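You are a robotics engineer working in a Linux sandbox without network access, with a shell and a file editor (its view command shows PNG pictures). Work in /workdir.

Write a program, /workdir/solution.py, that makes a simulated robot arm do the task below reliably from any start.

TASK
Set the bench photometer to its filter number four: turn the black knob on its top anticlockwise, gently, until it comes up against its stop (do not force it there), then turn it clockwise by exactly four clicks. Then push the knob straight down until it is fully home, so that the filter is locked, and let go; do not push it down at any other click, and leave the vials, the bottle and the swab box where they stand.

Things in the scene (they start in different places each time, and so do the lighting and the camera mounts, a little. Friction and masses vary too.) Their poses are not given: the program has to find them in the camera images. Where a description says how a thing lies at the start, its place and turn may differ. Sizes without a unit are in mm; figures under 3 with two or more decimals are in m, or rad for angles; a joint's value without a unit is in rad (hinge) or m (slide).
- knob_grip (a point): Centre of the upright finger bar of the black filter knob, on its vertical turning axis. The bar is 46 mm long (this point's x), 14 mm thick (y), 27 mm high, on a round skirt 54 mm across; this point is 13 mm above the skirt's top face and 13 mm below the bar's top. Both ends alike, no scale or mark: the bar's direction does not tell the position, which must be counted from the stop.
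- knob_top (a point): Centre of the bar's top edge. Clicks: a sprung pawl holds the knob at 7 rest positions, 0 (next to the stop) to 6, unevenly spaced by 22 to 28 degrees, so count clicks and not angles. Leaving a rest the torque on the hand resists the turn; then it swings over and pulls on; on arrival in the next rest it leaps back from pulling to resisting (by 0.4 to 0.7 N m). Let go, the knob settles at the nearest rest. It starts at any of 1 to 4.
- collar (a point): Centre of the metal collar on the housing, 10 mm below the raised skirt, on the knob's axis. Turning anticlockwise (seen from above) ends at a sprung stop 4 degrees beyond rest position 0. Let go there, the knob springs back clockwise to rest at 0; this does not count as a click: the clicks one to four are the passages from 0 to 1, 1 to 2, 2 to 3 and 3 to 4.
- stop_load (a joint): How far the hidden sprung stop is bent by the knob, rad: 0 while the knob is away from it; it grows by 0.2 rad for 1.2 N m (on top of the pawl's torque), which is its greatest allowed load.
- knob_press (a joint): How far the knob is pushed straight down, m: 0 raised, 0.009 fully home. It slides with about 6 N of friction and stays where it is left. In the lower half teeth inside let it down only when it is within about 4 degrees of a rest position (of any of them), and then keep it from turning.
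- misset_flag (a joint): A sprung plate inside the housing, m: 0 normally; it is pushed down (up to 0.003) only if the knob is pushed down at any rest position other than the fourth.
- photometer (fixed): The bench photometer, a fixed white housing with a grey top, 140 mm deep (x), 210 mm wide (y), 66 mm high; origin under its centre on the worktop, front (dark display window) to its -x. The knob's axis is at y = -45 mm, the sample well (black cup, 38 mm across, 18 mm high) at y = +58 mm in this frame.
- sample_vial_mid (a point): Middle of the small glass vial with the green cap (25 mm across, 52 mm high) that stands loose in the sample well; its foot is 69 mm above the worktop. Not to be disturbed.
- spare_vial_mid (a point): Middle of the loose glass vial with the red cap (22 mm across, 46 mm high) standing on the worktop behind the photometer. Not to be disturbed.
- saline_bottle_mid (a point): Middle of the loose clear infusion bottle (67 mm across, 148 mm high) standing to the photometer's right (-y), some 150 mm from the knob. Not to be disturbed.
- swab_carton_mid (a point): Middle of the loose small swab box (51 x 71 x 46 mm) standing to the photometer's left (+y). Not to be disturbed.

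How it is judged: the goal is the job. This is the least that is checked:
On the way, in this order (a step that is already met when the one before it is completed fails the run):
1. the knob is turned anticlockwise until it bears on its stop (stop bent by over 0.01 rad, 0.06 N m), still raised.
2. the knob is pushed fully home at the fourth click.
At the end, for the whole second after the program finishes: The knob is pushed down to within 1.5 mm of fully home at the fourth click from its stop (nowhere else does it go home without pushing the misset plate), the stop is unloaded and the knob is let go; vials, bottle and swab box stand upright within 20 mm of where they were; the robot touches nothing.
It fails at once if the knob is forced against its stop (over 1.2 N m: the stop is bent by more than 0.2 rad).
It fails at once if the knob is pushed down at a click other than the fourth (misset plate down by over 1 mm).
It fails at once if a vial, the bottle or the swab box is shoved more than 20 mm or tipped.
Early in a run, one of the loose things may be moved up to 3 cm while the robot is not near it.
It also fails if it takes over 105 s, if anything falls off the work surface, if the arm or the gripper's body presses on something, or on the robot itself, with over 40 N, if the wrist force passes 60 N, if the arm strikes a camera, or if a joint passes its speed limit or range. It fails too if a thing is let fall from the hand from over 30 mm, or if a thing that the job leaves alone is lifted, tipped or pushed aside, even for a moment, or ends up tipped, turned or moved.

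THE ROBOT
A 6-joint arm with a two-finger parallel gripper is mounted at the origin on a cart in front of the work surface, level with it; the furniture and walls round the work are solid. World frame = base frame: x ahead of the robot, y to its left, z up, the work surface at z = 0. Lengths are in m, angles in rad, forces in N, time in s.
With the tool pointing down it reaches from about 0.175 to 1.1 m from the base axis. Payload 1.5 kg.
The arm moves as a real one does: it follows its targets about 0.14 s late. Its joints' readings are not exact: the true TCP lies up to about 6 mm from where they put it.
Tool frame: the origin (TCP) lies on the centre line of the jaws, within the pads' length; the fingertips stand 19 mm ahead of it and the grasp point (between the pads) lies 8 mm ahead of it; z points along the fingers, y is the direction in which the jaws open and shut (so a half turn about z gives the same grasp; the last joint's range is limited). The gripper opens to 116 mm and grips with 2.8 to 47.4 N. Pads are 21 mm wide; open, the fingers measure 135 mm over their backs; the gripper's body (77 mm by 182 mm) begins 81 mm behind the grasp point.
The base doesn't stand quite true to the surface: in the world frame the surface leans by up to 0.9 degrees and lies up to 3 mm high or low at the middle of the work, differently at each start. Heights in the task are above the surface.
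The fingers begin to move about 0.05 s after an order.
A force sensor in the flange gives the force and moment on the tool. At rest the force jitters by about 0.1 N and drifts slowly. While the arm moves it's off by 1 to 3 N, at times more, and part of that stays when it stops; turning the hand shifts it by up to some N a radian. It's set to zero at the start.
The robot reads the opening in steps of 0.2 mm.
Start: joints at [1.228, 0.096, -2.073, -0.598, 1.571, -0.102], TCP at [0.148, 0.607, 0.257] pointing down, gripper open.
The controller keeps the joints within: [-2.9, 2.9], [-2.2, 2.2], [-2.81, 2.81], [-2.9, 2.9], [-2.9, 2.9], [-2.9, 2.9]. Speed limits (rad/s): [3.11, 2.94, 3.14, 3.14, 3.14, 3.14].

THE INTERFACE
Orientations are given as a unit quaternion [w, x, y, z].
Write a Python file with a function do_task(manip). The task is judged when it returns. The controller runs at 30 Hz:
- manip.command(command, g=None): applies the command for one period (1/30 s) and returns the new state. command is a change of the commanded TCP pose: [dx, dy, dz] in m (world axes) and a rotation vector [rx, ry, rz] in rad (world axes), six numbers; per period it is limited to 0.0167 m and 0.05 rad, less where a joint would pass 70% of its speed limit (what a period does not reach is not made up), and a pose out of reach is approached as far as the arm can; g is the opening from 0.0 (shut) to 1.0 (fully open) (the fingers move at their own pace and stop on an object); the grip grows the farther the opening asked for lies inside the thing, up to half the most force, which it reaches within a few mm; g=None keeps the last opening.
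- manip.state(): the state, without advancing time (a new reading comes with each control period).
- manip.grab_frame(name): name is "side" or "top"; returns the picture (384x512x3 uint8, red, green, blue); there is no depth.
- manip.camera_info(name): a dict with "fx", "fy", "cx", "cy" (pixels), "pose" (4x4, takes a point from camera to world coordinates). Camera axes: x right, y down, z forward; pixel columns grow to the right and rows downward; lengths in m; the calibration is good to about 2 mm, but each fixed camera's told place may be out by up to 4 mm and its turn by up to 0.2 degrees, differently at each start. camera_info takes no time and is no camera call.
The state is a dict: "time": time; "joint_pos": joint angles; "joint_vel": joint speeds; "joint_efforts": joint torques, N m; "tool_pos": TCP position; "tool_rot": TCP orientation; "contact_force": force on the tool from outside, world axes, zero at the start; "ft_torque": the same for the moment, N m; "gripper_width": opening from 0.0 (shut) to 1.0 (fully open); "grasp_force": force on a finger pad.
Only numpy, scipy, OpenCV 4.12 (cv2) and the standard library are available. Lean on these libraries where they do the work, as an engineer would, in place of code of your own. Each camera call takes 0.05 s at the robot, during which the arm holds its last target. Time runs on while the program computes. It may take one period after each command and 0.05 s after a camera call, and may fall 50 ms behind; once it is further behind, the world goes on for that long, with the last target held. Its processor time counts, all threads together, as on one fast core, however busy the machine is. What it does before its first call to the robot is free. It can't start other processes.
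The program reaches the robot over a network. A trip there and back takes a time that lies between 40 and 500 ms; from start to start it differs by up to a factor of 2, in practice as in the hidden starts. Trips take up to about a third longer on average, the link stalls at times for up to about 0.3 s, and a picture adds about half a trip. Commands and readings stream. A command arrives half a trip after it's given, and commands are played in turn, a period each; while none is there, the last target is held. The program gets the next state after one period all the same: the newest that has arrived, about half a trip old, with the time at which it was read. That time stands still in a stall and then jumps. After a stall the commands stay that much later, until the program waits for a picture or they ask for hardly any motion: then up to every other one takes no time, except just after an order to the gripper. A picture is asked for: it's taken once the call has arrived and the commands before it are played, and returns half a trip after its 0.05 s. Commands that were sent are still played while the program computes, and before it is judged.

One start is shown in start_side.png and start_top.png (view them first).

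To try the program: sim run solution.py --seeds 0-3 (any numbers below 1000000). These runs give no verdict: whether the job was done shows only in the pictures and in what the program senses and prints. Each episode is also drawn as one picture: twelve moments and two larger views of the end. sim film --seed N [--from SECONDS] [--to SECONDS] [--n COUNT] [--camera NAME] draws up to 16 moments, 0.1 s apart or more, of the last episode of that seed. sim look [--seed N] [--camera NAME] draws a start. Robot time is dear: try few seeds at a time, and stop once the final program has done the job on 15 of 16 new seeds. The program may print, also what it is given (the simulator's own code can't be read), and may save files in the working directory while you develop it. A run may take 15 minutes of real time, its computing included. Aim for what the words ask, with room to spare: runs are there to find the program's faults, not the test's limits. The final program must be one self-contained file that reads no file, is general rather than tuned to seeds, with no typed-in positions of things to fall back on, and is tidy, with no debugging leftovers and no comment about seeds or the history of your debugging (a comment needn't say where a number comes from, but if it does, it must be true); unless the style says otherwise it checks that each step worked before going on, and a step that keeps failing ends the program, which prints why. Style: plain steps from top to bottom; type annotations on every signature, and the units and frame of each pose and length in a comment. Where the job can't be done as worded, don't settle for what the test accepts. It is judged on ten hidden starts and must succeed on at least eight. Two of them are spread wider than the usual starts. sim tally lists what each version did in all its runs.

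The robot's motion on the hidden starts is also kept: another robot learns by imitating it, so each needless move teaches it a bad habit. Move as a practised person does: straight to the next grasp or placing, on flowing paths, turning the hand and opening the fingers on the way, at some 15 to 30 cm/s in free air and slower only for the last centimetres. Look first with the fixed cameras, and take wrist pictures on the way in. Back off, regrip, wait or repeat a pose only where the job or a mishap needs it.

View /workdir/start_side.png

View /workdir/start_top.png

```bash
cd /workdir; ls -la; sim --help; sim run --help; sim look --help; nproc; python3 -c "import matplotlib; print('mpl')"
```

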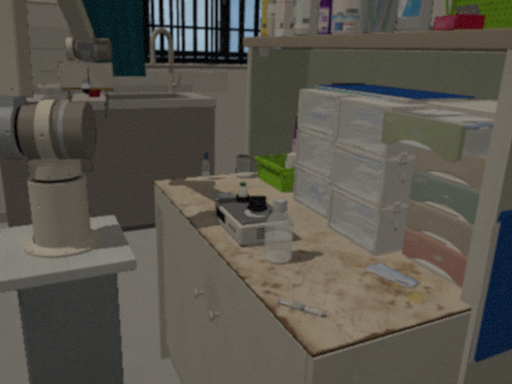

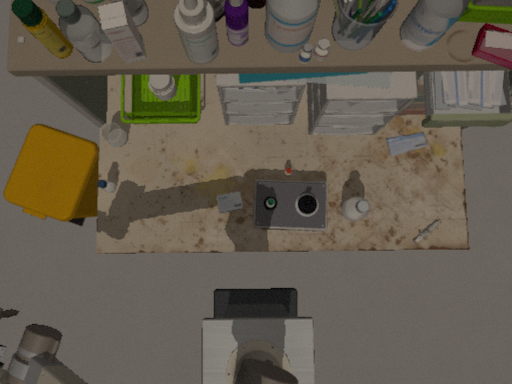

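```text
total 608
drwxr-xr-x  3 agent agent   4096 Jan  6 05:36 .
drwxr-xr-x 23 root  root    4096 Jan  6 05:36 ..
drwxr-xr-x  2 agent agent   4096 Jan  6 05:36 pics
-rw-r--r--  1 agent agent 312135 Jan  1  1970 start_side.png
-rw-r--r--  1 agent agent 294012 Jan  1  1970 start_top.png
usage: sim [-h] {run,look,film,tally} ...

positional arguments:
  {run,look,film,tally}

options:
  -h, --help            show this help message and exit
usage: sim run [-h] [--seeds SEEDS] [--film] program

positional arguments:
  program

options:
  -h, --help     show this help message and exit
  --seeds SEEDS
  --film
usage: sim look [-h] [--seed SEED] [--camera CAMERA]

options:
  -h, --help       show this help message and exit
  --seed SEED
  --camera CAMERA
4
Traceback (most recent call last):
  File "<string>", line 1, in <module>
    import matplotlib; print('mpl')
    ^^^^^^^^^^^^^^^^^
ModuleNotFoundError: No module named 'matplotlib'
```

```bash
cd /workdir; mkdir -p data; cat > grab.py <<'E'
import numpy as np, cv2, time, pickle, glob
def do_task(manip):
    d={}
    for n in ("top","side"):
        d[n+"_info"]=manip.camera_info(n)
        d[n]=[]
        for i in range(3):
            d[n].append(manip.grab_frame(n)); print(manip.state()["time"])
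        print(d[n+"_info"])
    print(manip.state())
    k=len(glob.glob("/workdir/data/*.pkl"))
    pickle.dump(d,open("/workdir/data/%d.pkl"%(abs(d["top_info"]["pose"][0][3])*1e8),"wb"))
E
time sim run grab.py --seeds 0-3; ls data pics; sim look --seed 5; sim look --seed 5 --camera top; ls pics; sim tally
```

```text
seed 0: ran (2.74 s)
  peaks (forces smoothed over 0.04 s; joint_speed as a share of its limit): {'wrist_N': 0.03, 'joint_speed': 0.0}
  printed:
    0.175
    0.4083
    0.6583
    {'fx': 479.6091251681476, 'fy': 479.6091251681476, 'cx': 248.07922150047904, 'cy': 182.1783909775168, 'pose': array([[ 0.00407587, -0.993326  ,  0.1152686 ,  0.38597968],
           [-0.99997206, -0.00332629,  0.00669451,  0.01061851],
           [-0.00626642, -0.11529267, -0.9933118 ,  1.40053557],
           [ 0.        ,  0.        ,  0.        ,  1.        ]])}
    0.9
    1.1417
    1.3833
    {'fx': 450.1990352354001, 'fy': 450.1990352354001, 'cx': 246.04831298145257, 'cy': 186.08580314855308, 'pose': array([[ 0.88162537, -0.1558466 ,  0.44547564, -0.06205563],
           [-0.47127266, -0.24016234,  0.8486602 , -1.12156548],
           [-0.02527434, -0.95814085, -0.28517945,  0.47177068],
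           [ 0.        ,  0.        ,  0.        ,  1.        ]])}
    {'time': 1.3833, 'joint_pos': array([ 1.22849409,  0.09603682, -2.07382914, -0.59747441,  1.57080731,
           -0.10250328]), 'joint_vel': array([ 4.58508398e-05,  1.33419968e-03,  1.19060816e-03, -1.38474068e-03,
           -5.38021252e-04,  2.85477735e-04]), 'joint_efforts': array([-1.81680606e-02, -3.32192084e+01,  2.28012624e+01, -2.35449092e+00,
           -7.52544082e-03,  7.05928762e-03]), 'tool_pos': array([0.14832104, 0.60668705, 0.25667103]), 'tool_rot': array([ 4.21055208e-04,  7.86608722e-01,  6.17451279e-01, -6.77436788e-04]), 'contact_force': array([-0.10575002, -0.09763084,  0.04509842]), 'ft_torque': array([ 0.01390309, -0.00342813, -0.00044607]), 'grasp_force': 0.0, 'gripper_width': 0.9992932253059819}
seed 1: ran (2.5 s)
  peaks (forces smoothed over 0.04 s; joint_speed as a share of its limit): {'wrist_N': 0.06, 'joint_speed': 0.0}
  printed:
    0.15
    0.35
    0.55
    {'fx': 479.6091251681476, 'fy': 479.6091251681476, 'cx': 248.07922150047904, 'cy': 182.1783909775168, 'pose': array([[-0.01923107, -0.99673018,  0.07848   ,  0.40519953],
           [-0.99978867,  0.01860084, -0.00875361,  0.01201189],
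           [ 0.0072652 , -0.07863176, -0.99687726,  1.39632039],
           [ 0.        ,  0.        ,  0.        ,  1.        ]])}
    0.75
    0.9417
    1.15
    {'fx': 450.1990352354001, 'fy': 450.1990352354001, 'cx': 246.04831298145257, 'cy': 186.08580314855308, 'pose': array([[ 0.88688709, -0.16942958,  0.42979636, -0.0383702 ],
           [-0.46153471, -0.28381823,  0.84049565, -1.11197325],
           [-0.02042078, -0.94379067, -0.32991235,  0.50914142],
           [ 0.        ,  0.        ,  0.        ,  1.        ]])}
    {'time': 1.15, 'joint_pos': array([ 1.22852621,  0.09602009, -2.07384595, -0.59747932,  1.5708014 ,
           -0.10248941]), 'joint_vel': array([-0.00048485,  0.00156625, -0.00027835, -0.0012447 ,  0.00035353,
            0.00034756]), 'joint_efforts': array([-2.86521267e-01, -3.26022118e+01,  2.29751192e+01, -2.35964672e+00,
           -1.31144113e-02, -5.51237481e-04]), 'tool_pos': array([0.1483005 , 0.60668495, 0.25667256]), 'tool_rot': array([ 4.22283736e-04,  7.86603089e-01,  6.17458458e-01, -6.73813535e-04]), 'contact_force': array([0.01641448, 0.06364494, 0.04471319]), 'ft_torque': array([-0.00619511, -0.00116869, -0.00338951]), 'grasp_force': 0.0, 'gripper_width': 0.9992932253059819}
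seed 2: ran (2.81 s)
  peaks (forces smoothed over 0.04 s; joint_speed as a share of its limit): {'wrist_N': 0.02, 'joint_speed': 0.0}
  printed:
    0.1833
    0.4333
    0.6833
    {'fx': 479.6091251681476, 'fy': 479.6091251681476, 'cx': 248.07922150047904, 'cy': 182.1783909775168, 'pose': array([[-0.02895323, -0.99308832,  0.11374229,  0.36863387],
           [-0.99945218,  0.03058659,  0.01264101, -0.0104908 ],
           [-0.01603263, -0.11331398, -0.99342986,  1.42037449],
           [ 0.        ,  0.        ,  0.        ,  1.        ]])}
    0.9417
    1.1917
    1.4417
    {'fx': 450.1990352354001, 'fy': 450.1990352354001, 'cx': 246.04831298145257, 'cy': 186.08580314855308, 'pose': array([[ 0.88906948, -0.14666406,  0.43364169, -0.04141553],
           [-0.45727693, -0.24048098,  0.85619315, -1.12376122],
           [-0.02129019, -0.95950954, -0.28087039,  0.48219554],
           [ 0.        ,  0.        ,  0.        ,  1.        ]])}
    {'time': 1.4417, 'joint_pos': array([ 1.22849667,  0.09602866, -2.07382189, -0.59747369,  1.57079825,
           -0.10249918]), 'joint_vel': array([ 0.00032156,  0.00055058, -0.00085985,  0.00222116,  0.00123454,
            0.00024364]), 'joint_efforts': array([ 4.68511159e-02, -3.33603108e+01,  1.61731834e+01, -2.34860953e+00,
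            7.06249875e-03, -8.87744800e-03]), 'tool_pos': array([0.14832262, 0.60669027, 0.25668015]), 'tool_rot': array([ 4.20971634e-04,  7.86609194e-01,  6.17450688e-01, -6.68806907e-04]), 'contact_force': array([-0.01058405,  0.06278817,  0.10457206]), 'ft_torque': array([-0.01872233, -0.01757759, -0.01491628]), 'grasp_force': 0.0, 'gripper_width': 0.9992932253059819}
seed 3: ran (2.41 s)
  peaks (forces smoothed over 0.04 s; joint_speed as a share of its limit): {'wrist_N': 0.02, 'joint_speed': 0.0}
  printed:
    0.1417
    0.325
    0.5083
    {'fx': 479.6091251681476, 'fy': 479.6091251681476, 'cx': 248.07922150047904, 'cy': 182.1783909775168, 'pose': array([[-0.01243599, -0.99348711,  0.11326387,  0.3668041 ],
           [-0.9998782 ,  0.01342375,  0.00796228, -0.00236202],
           [-0.00943085, -0.11315105, -0.99353304,  1.41217723],
           [ 0.        ,  0.        ,  0.        ,  1.        ]])}
    0.7
    0.8833
    1.0667
    {'fx': 450.1990352354001, 'fy': 450.1990352354001, 'cx': 246.04831298145257, 'cy': 186.08580314855308, 'pose': array([[ 0.88882948, -0.10236236,  0.44665883, -0.06971885],
           [-0.45654978, -0.28141277,  0.84401964, -1.12411179],
           [ 0.03929965, -0.95411152, -0.29686148,  0.47627819],
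           [ 0.        ,  0.        ,  0.        ,  1.        ]])}
    {'time': 1.0667, 'joint_pos': array([ 1.22850243,  0.0960256 , -2.07383215, -0.59748484,  1.57079217,
           -0.10249178]), 'joint_vel': array([-0.0015827 , -0.00085998, -0.00021257,  0.00014891, -0.00028625,
           -0.00085278]), 'joint_efforts': array([ 3.23024189e-01, -3.32773082e+01,  2.27910956e+01, -2.34826532e+00,
            9.99972847e-03, -1.06969340e-02]), 'tool_pos': array([0.14831953, 0.60668824, 0.25667802]), 'tool_rot': array([ 4.22494553e-04,  7.86609699e-01,  6.17450047e-01, -6.65516924e-04]), 'contact_force': array([-0.03788837,  0.13029062, -0.04410307]), 'ft_torque': array([-0.00559191,  0.00221583, -0.00836414]), 'grasp_force': 0.0, 'gripper_width': 0.9992932253059819}
4 run
data:
36680410.pkl
36863386.pkl
38597967.pkl
40519952.pkl

pics:
picture: /workdir/pics/look_1.png
picture: /workdir/pics/look_2.png
look_1.png
look_2.png
version 1, grab.py: 4 runs, on seeds 0-3; peak wrist force 0 N, highest fall 0 mm, largest shift of a thing to be left alone 0 mm
The program as it stands hasn't run.

real	0m8.532s
user	0m0.031s
sys	0m0.003s
```

```bash
cd /workdir; sed -i 's/; print(manip.state()\["time"\])//; /^ *print/d' grab.py; sim run grab.py --seeds 4-11 >/dev/null; cat > v.py <<'E'
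import pickle,glob,cv2,numpy as np
fs=sorted(glob.glob('data/*.pkl'))
T=[];S=[]
for f in fs:
    d=pickle.load(open(f,'rb'))
    print(f,np.std(d['top'][0].astype(float)-d['top'][1])/1.41)
    T.append(cv2.resize(d['top'][0][130:270,200:400,::-1],None,fx=2.5,fy=2.5,interpolation=cv2.INTER_CUBIC))
    S.append(cv2.resize(d['side'][0][150:290,160:360,::-1],None,fx=2.5,fy=2.5,interpolation=cv2.INTER_CUBIC))
for n,A in (('t',T),('s',S)):
    cv2.imwrite(f'pics/{n}.png',np.vstack([np.hstack(A[i:i+4]) for i in range(0,12,4)]))
E
python3 v.py
```

View /workdir/pics/t.png

View /workdir/pics/s.png

```text
data/35733248.pkl 2.002817592851252
data/36383484.pkl 2.067318028801612
data/36680410.pkl 1.999498976645462
data/36863386.pkl 2.0155793206927033
data/36972275.pkl 2.033301886469024
data/37407317.pkl 1.9887272110078345
data/37990915.pkl 2.1463004487314468
data/38597967.pkl 1.9551945528788615
data/38731856.pkl 2.072379939828913
data/39044217.pkl 1.9151939629179446
data/40192918.pkl 2.0223221992114255
data/40519952.pkl 1.9828527051896256
```

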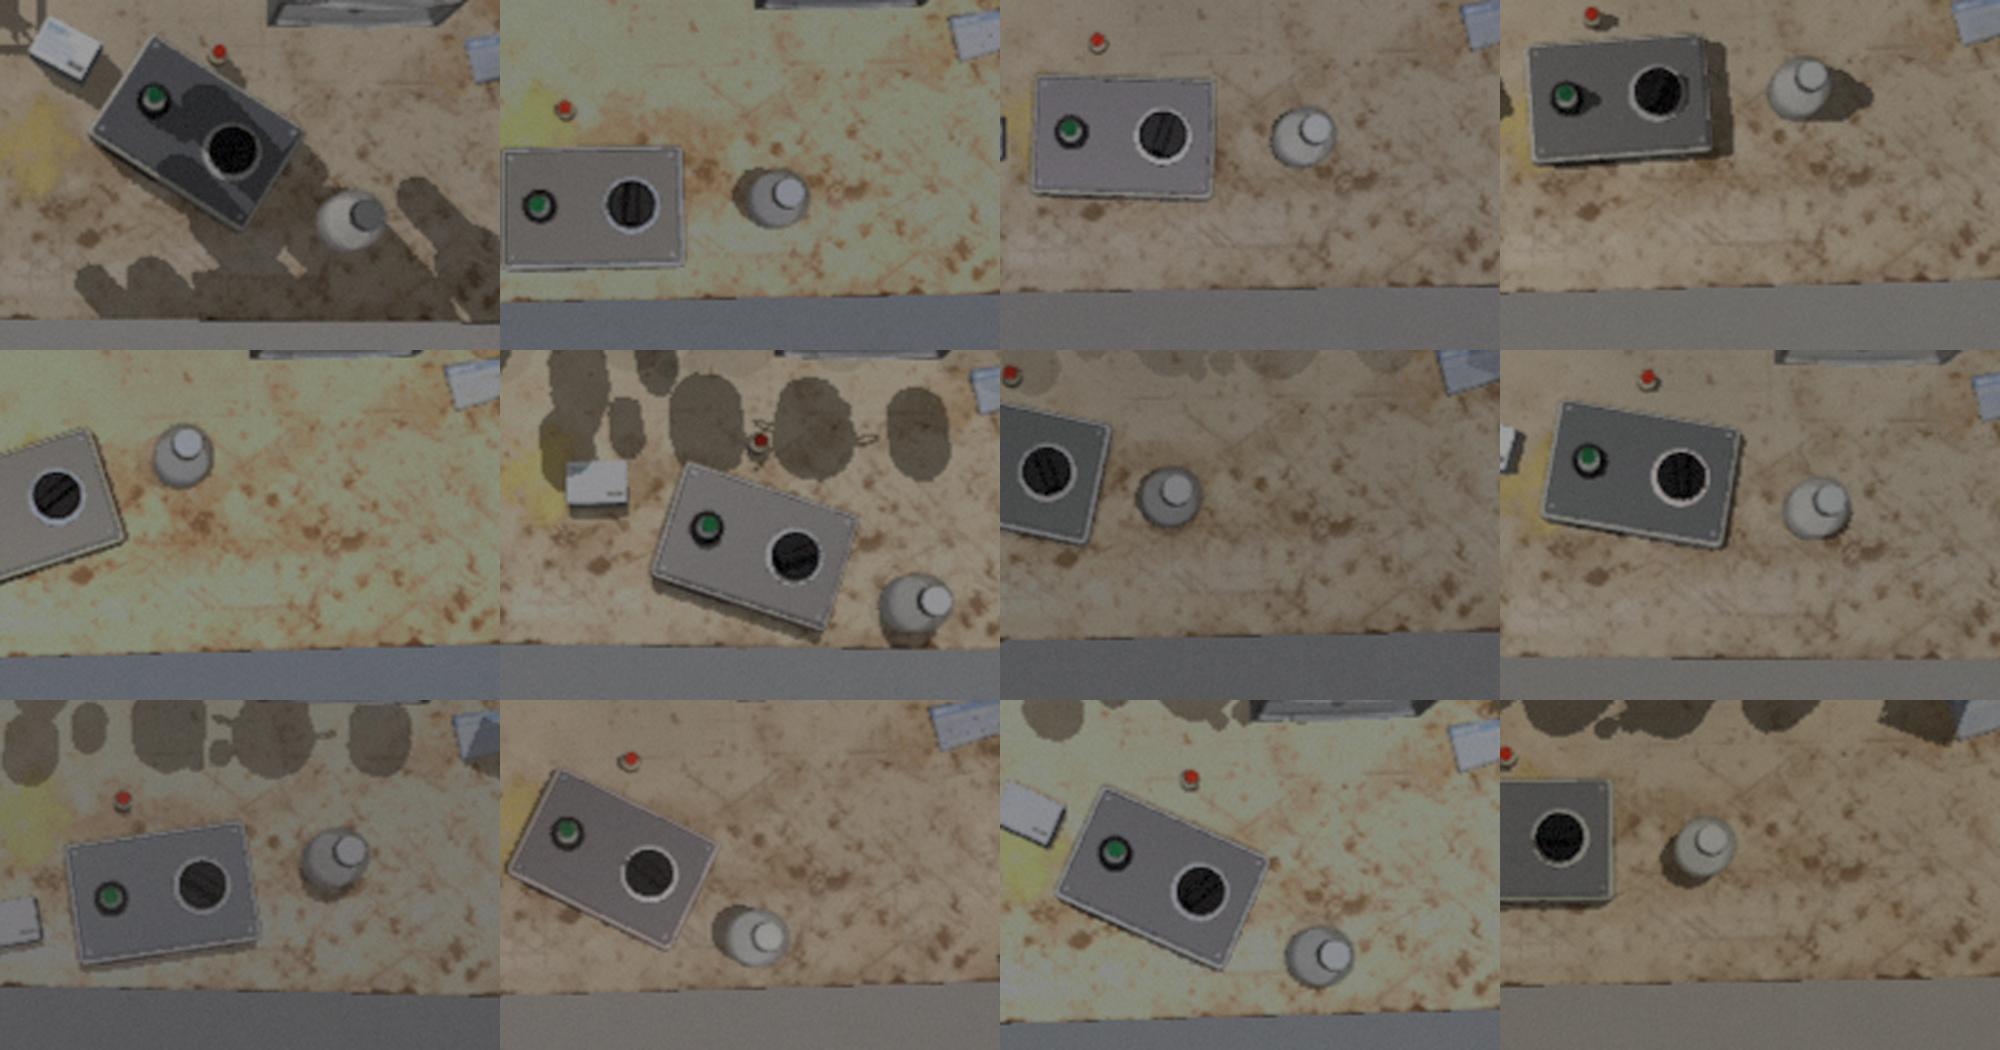

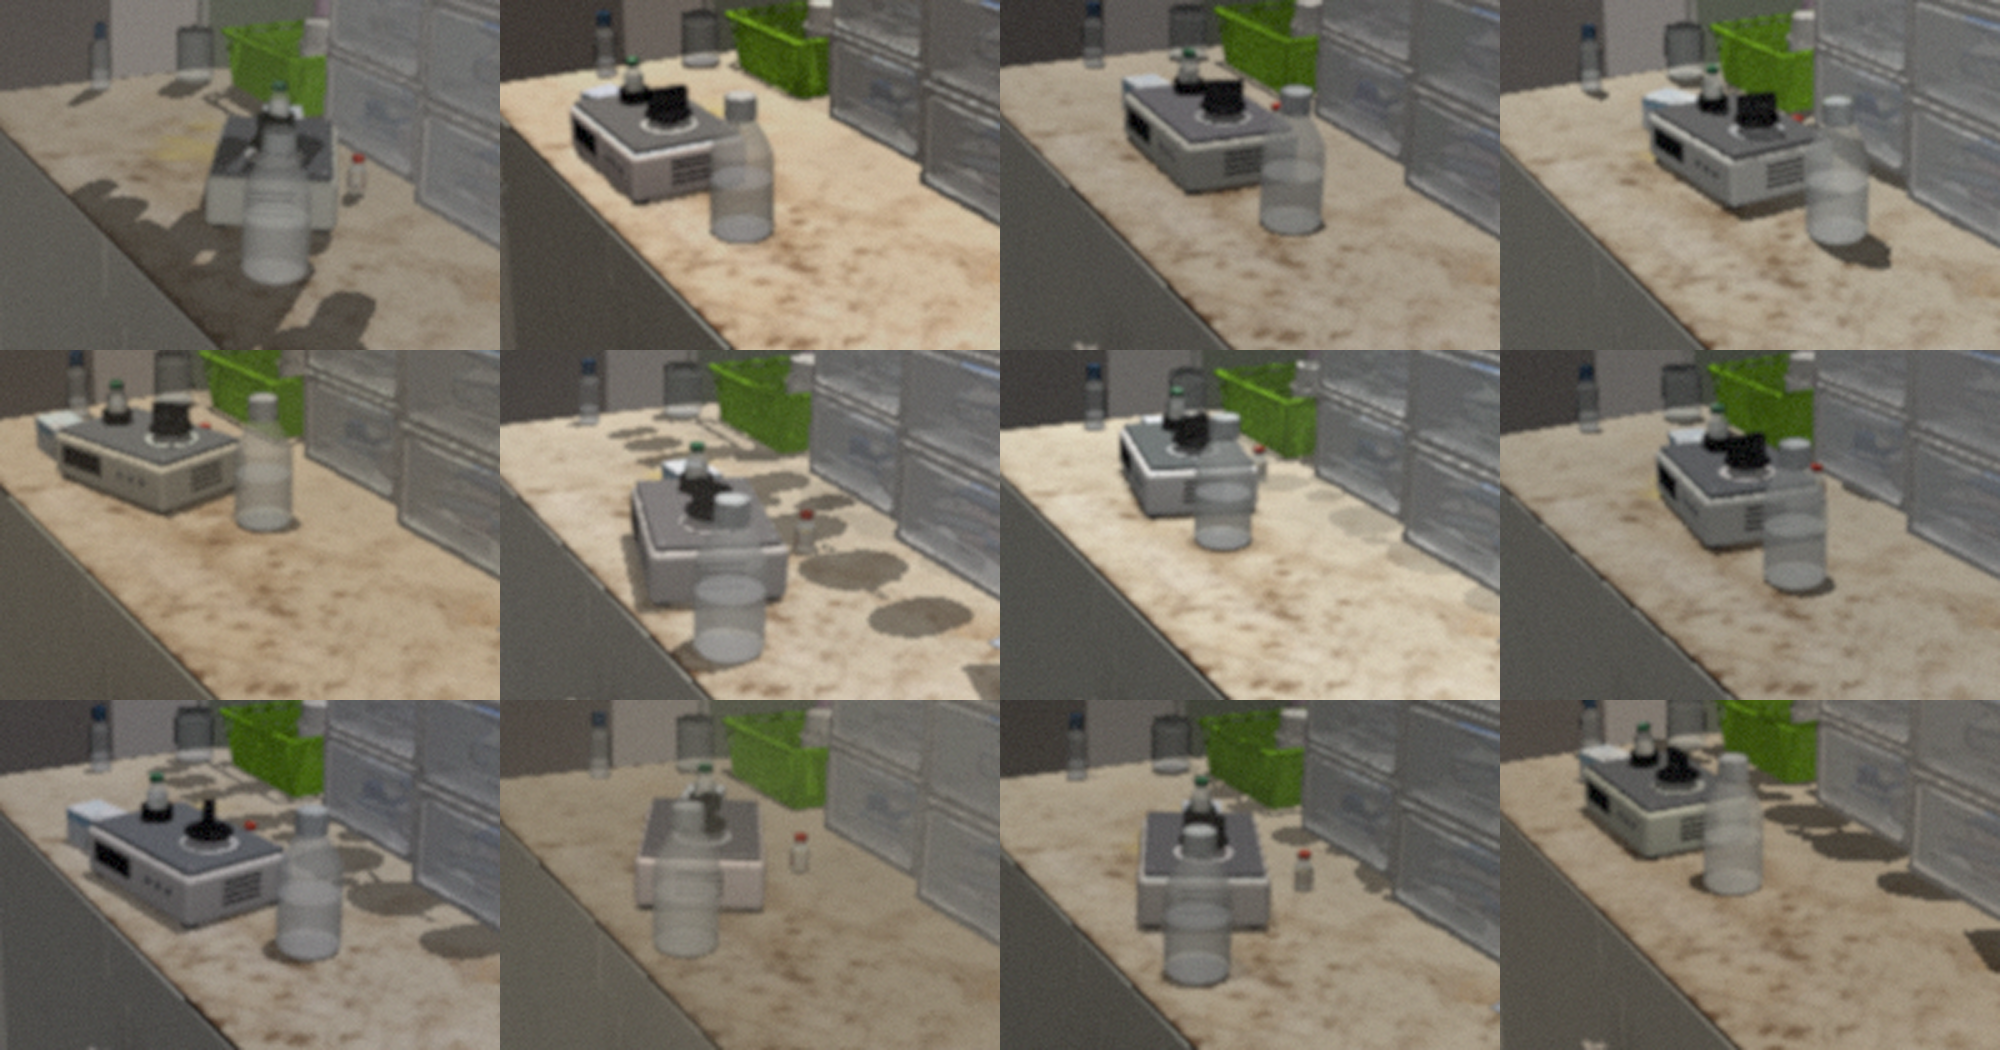

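```bash
cd /workdir; cat > v2.py <<'E'
import pickle,glob,cv2,numpy as np
def proj(c,P):
    T=np.array(c['pose']);q=(P-T[:3,3])@T[:3,:3]
    return np.stack([c['fx']*q[...,0]/q[...,2]+c['cx'],c['fy']*q[...,1]/q[...,2]+c['cy']],-1)
def plane(img,c,xs,ys,z):
    X,Y=np.meshgrid(xs,ys,indexing='ij');uv=proj(c,np.stack([X,Y,X*0+z],-1)).astype('f4')
    return cv2.remap(img,uv[...,0],uv[...,1],cv2.INTER_CUBIC)
def find(g,c):
    xs=np.arange(.25,.85,.002);ys=np.arange(-.5,.5,.002)
    m=np.log(plane(g,c,xs,ys,.085).clip(0)+8)
    r=np.hypot(*np.mgrid[-20:21,-20:21])*.002
    a=(r<.024).astype('f4');b=((r>.029)&(r<.034)).astype('f4')
    s=cv2.filter2D(m,-1,b/b.sum()-a/a.sum())
    i,j=np.unravel_index(s.argmax(),s.shape);v=s[i,j]
    s[max(i-20,0):i+20,j-20:j+20]=0
    return xs[i],ys[j],v,s.max()
if __name__=='__main__':
  T=[];S=[];U=[]
  for f in sorted(glob.glob('data/*.pkl')):
    d=pickle.load(open(f,'rb'));c=d['top_info']
    g=np.mean(d['top'],(0,3)).astype('f4')
    x,y,v,v2=find(g,c);print(f,x,y,v,v2)
    o=np.linspace(.045,-.045,360)
    p=plane(g,c,x+o,y+o,.085);md=np.median(p[130:230,130:230]);print(md)
    T.append(np.clip((p-md)*12+128,0,255))
    u,v=proj(d['side_info'],np.array([x,y,.085])).round().astype(int)
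    s=np.mean(d['side'],0)[v-22:v+23,u-22:u+23,::-1]
    s=cv2.resize(255*(s/200)**.6,None,fx=8,fy=8,interpolation=cv2.INTER_CUBIC)
    for z in (.066,.08,.09,.1,.11,.12):
        q=(proj(d['side_info'],np.array([x,y,z]))-[u-22,v-22]+.5)*8
        cv2.circle(s,tuple(q.astype(int).tolist()),2,(0,0,255),-1)
    S.append(s)
  for n,A in (('t',T),('s',S)):
    cv2.imwrite(f'pics/{n}.png',np.vstack([np.hstack(A[i:i+4]) for i in range(0,12,4)]).clip(0,255).astype('u1'))
E
python3 v2.py
```

View /workdir/pics/t.png

View /workdir/pics/s.png

```text
data/35733248.pkl 0.5220000000000002 -0.11199999999999966 1.5817485 0.558376
8.575336
data/36383484.pkl 0.4460000000000002 -0.005999999999999561 1.210691 0.6836592
28.698929
data/36680410.pkl 0.5140000000000002 -0.03799999999999959 1.1343614 0.4863296
36.992676
data/36863386.pkl 0.5660000000000003 -0.03599999999999959 1.5249856 0.61459684
16.952332
data/36972275.pkl 0.5180000000000002 0.0700000000000005 1.375047 0.6399794
28.596752
data/37407317.pkl 0.4480000000000002 -0.1699999999999997 1.4437565 0.6670765
24.235334
data/37990915.pkl 0.5280000000000002 0.0660000000000005 1.2850835 0.7773933
22.158247
data/38597967.pkl 0.5440000000000003 -0.0459999999999996 1.6017472 0.5142299
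17.519283
data/38731856.pkl 0.4600000000000002 -0.09399999999999964 0.9525932 0.546394
34.999794
data/39044217.pkl 0.4760000000000002 -0.043999999999999595 1.0970054 0.54220694
35.468346
data/40192918.pkl 0.4780000000000002 -0.08599999999999963 1.4492903 0.6473811
23.92075
data/40519952.pkl 0.5040000000000002 0.0680000000000005 1.5795114 0.61441046
13.730963
```

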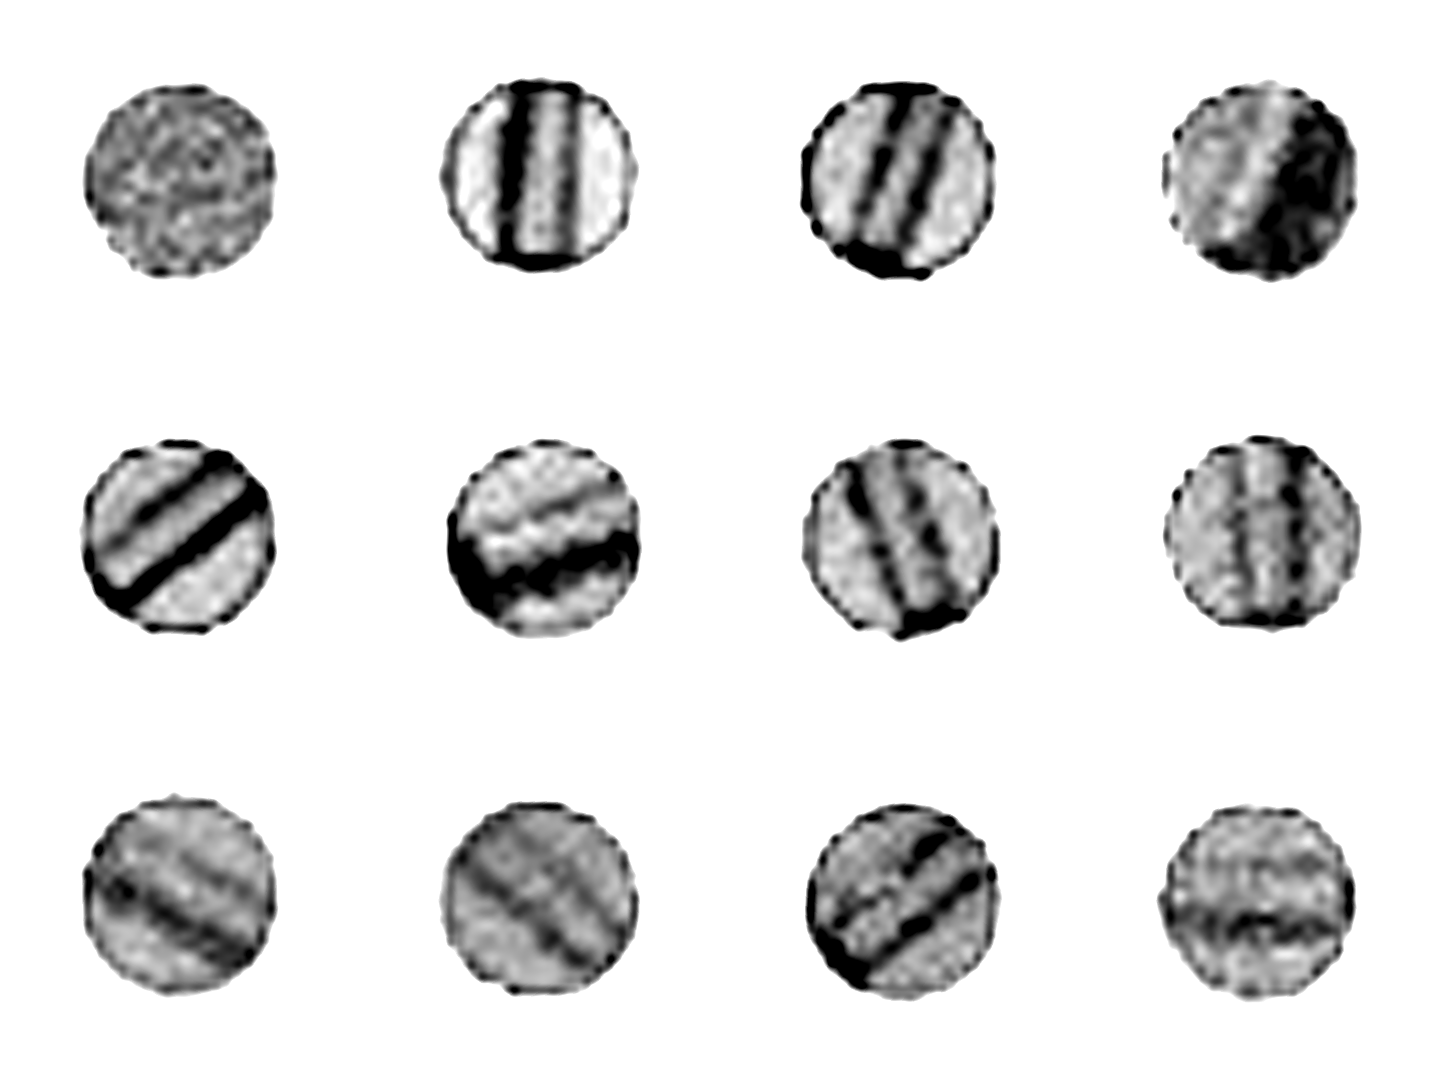

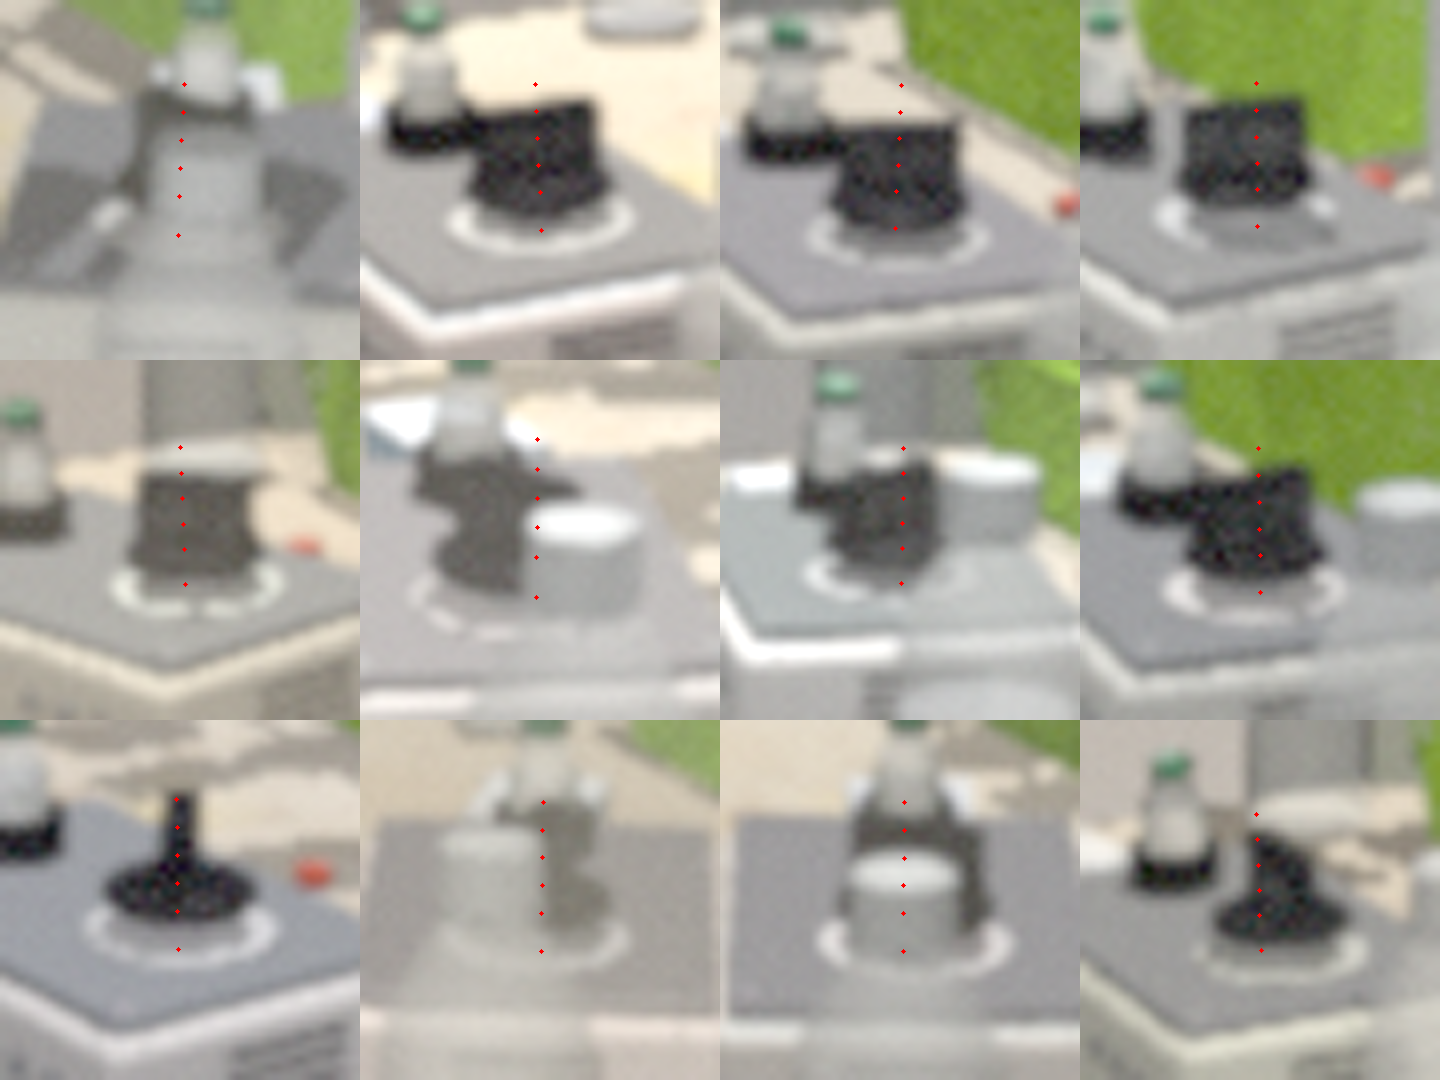

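```bash
cd /workdir; cat > v3.py <<'E'
from v2 import *
def unproj(c,u,v,z):
    T=np.array(c['pose']);d=np.stack([(u-c['cx'])/c['fx'],(v-c['cy'])/c['fy'],u*0+1.],-1)@T[:3,:3].T
    return (T[:3,3]+d*((z-T[2,3])/d[...,2:]))[...,:2]
R=[]
for f in sorted(glob.glob('data/*.pkl')):
    d=pickle.load(open(f,'rb'));c=d['top_info'];out=[]
    for n in (1,3):
      g=np.mean(d['top'][:n],(0,3)).astype('f4')
      x,y,_,_=find(g,c)
      v,u=np.mgrid[:384,:512];P=unproj(c,u,v,.085)-[x,y]
      for rad in (.019,.021):
        m=np.linalg.norm(P,axis=-1)<rad;p=P[m];I=g[m]
        A=np.arange(0,180,2);res=[]
        for a in np.radians(A):
            s=p@[-np.sin(a),np.cos(a)]
            B=np.exp(-.5*((s[:,None]-np.arange(-.014,.0141,.0035))/.0025)**2)
            B=np.c_[B,s*0+1,np.tanh(s/.007)]
            res.append(np.sum((B@np.linalg.lstsq(B,I,rcond=None)[0]-I)**2))
        res=np.array(res);k=res.argmin();far=np.abs((A-A[k]+90)%180-90)>20
        out.append((int(A[k]),round(float((res[far].min()-res[k])/res[k]*len(I)),1)))
    print(f,out)
    R.append(plane(d['top'][0],c,np.arange(.9,.3,-.002),np.arange(.5,-.5,-.002),0)[...,::-1])
im=np.vstack([np.hstack(R[:2]),np.hstack(R[2:4])]).copy();im[::50]=255
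cv2.imwrite('pics/t.png',im)
E
python3 v3.py; for s in $(seq 4 43); do p=$(sim look --seed $s --camera top | cut -d' ' -f2); mv $p pics/L$s.png; done; python3 -c "
import cv2,numpy as np
A=[]
for s in range(4,44):
    i=cv2.imread(f'pics/L{s}.png');sh=i.shape;i=cv2.resize(i,(512,384))[110:280,140:390].copy();cv2.putText(i,str(s),(3,15),0,.5,(0,0,255));A.append(i)
print(sh);cv2.imwrite('pics/s.png',np.vstack([np.hstack(A[i:i+8]) for i in range(0,40,8)]))"
```

View /workdir/pics/t.png

View /workdir/pics/s.png

```text
data/35733248.pkl [(94, 1.0), (98, 3.5), (106, 18.3), (106, 20.5)]
data/36383484.pkl [(176, 369.4), (176, 207.7), (176, 716.7), (176, 269.4)]
data/36680410.pkl [(160, 310.0), (160, 213.4), (160, 499.8), (160, 304.4)]
data/36863386.pkl [(154, 105.1), (152, 109.1), (156, 257.8), (156, 242.0)]
data/36972275.pkl [(128, 574.2), (128, 547.6), (128, 1305.8), (128, 1214.6)]
data/37407317.pkl [(108, 126.8), (106, 124.4), (108, 161.5), (106, 145.8)]
data/37990915.pkl [(22, 139.0), (22, 138.6), (20, 275.0), (22, 228.3)]
data/38597967.pkl [(4, 78.9), (2, 97.2), (4, 129.5), (2, 166.3)]
data/38731856.pkl [(60, 170.8), (60, 224.5), (60, 358.8), (60, 427.2)]
data/39044217.pkl [(48, 110.4), (50, 133.2), (48, 310.4), (50, 342.2)]
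data/40192918.pkl [(128, 97.5), (128, 92.3), (130, 157.7), (130, 142.4)]
data/40519952.pkl [(88, 73.7), (90, 70.8), (88, 195.8), (88, 167.7)]
(384, 512, 3)
```

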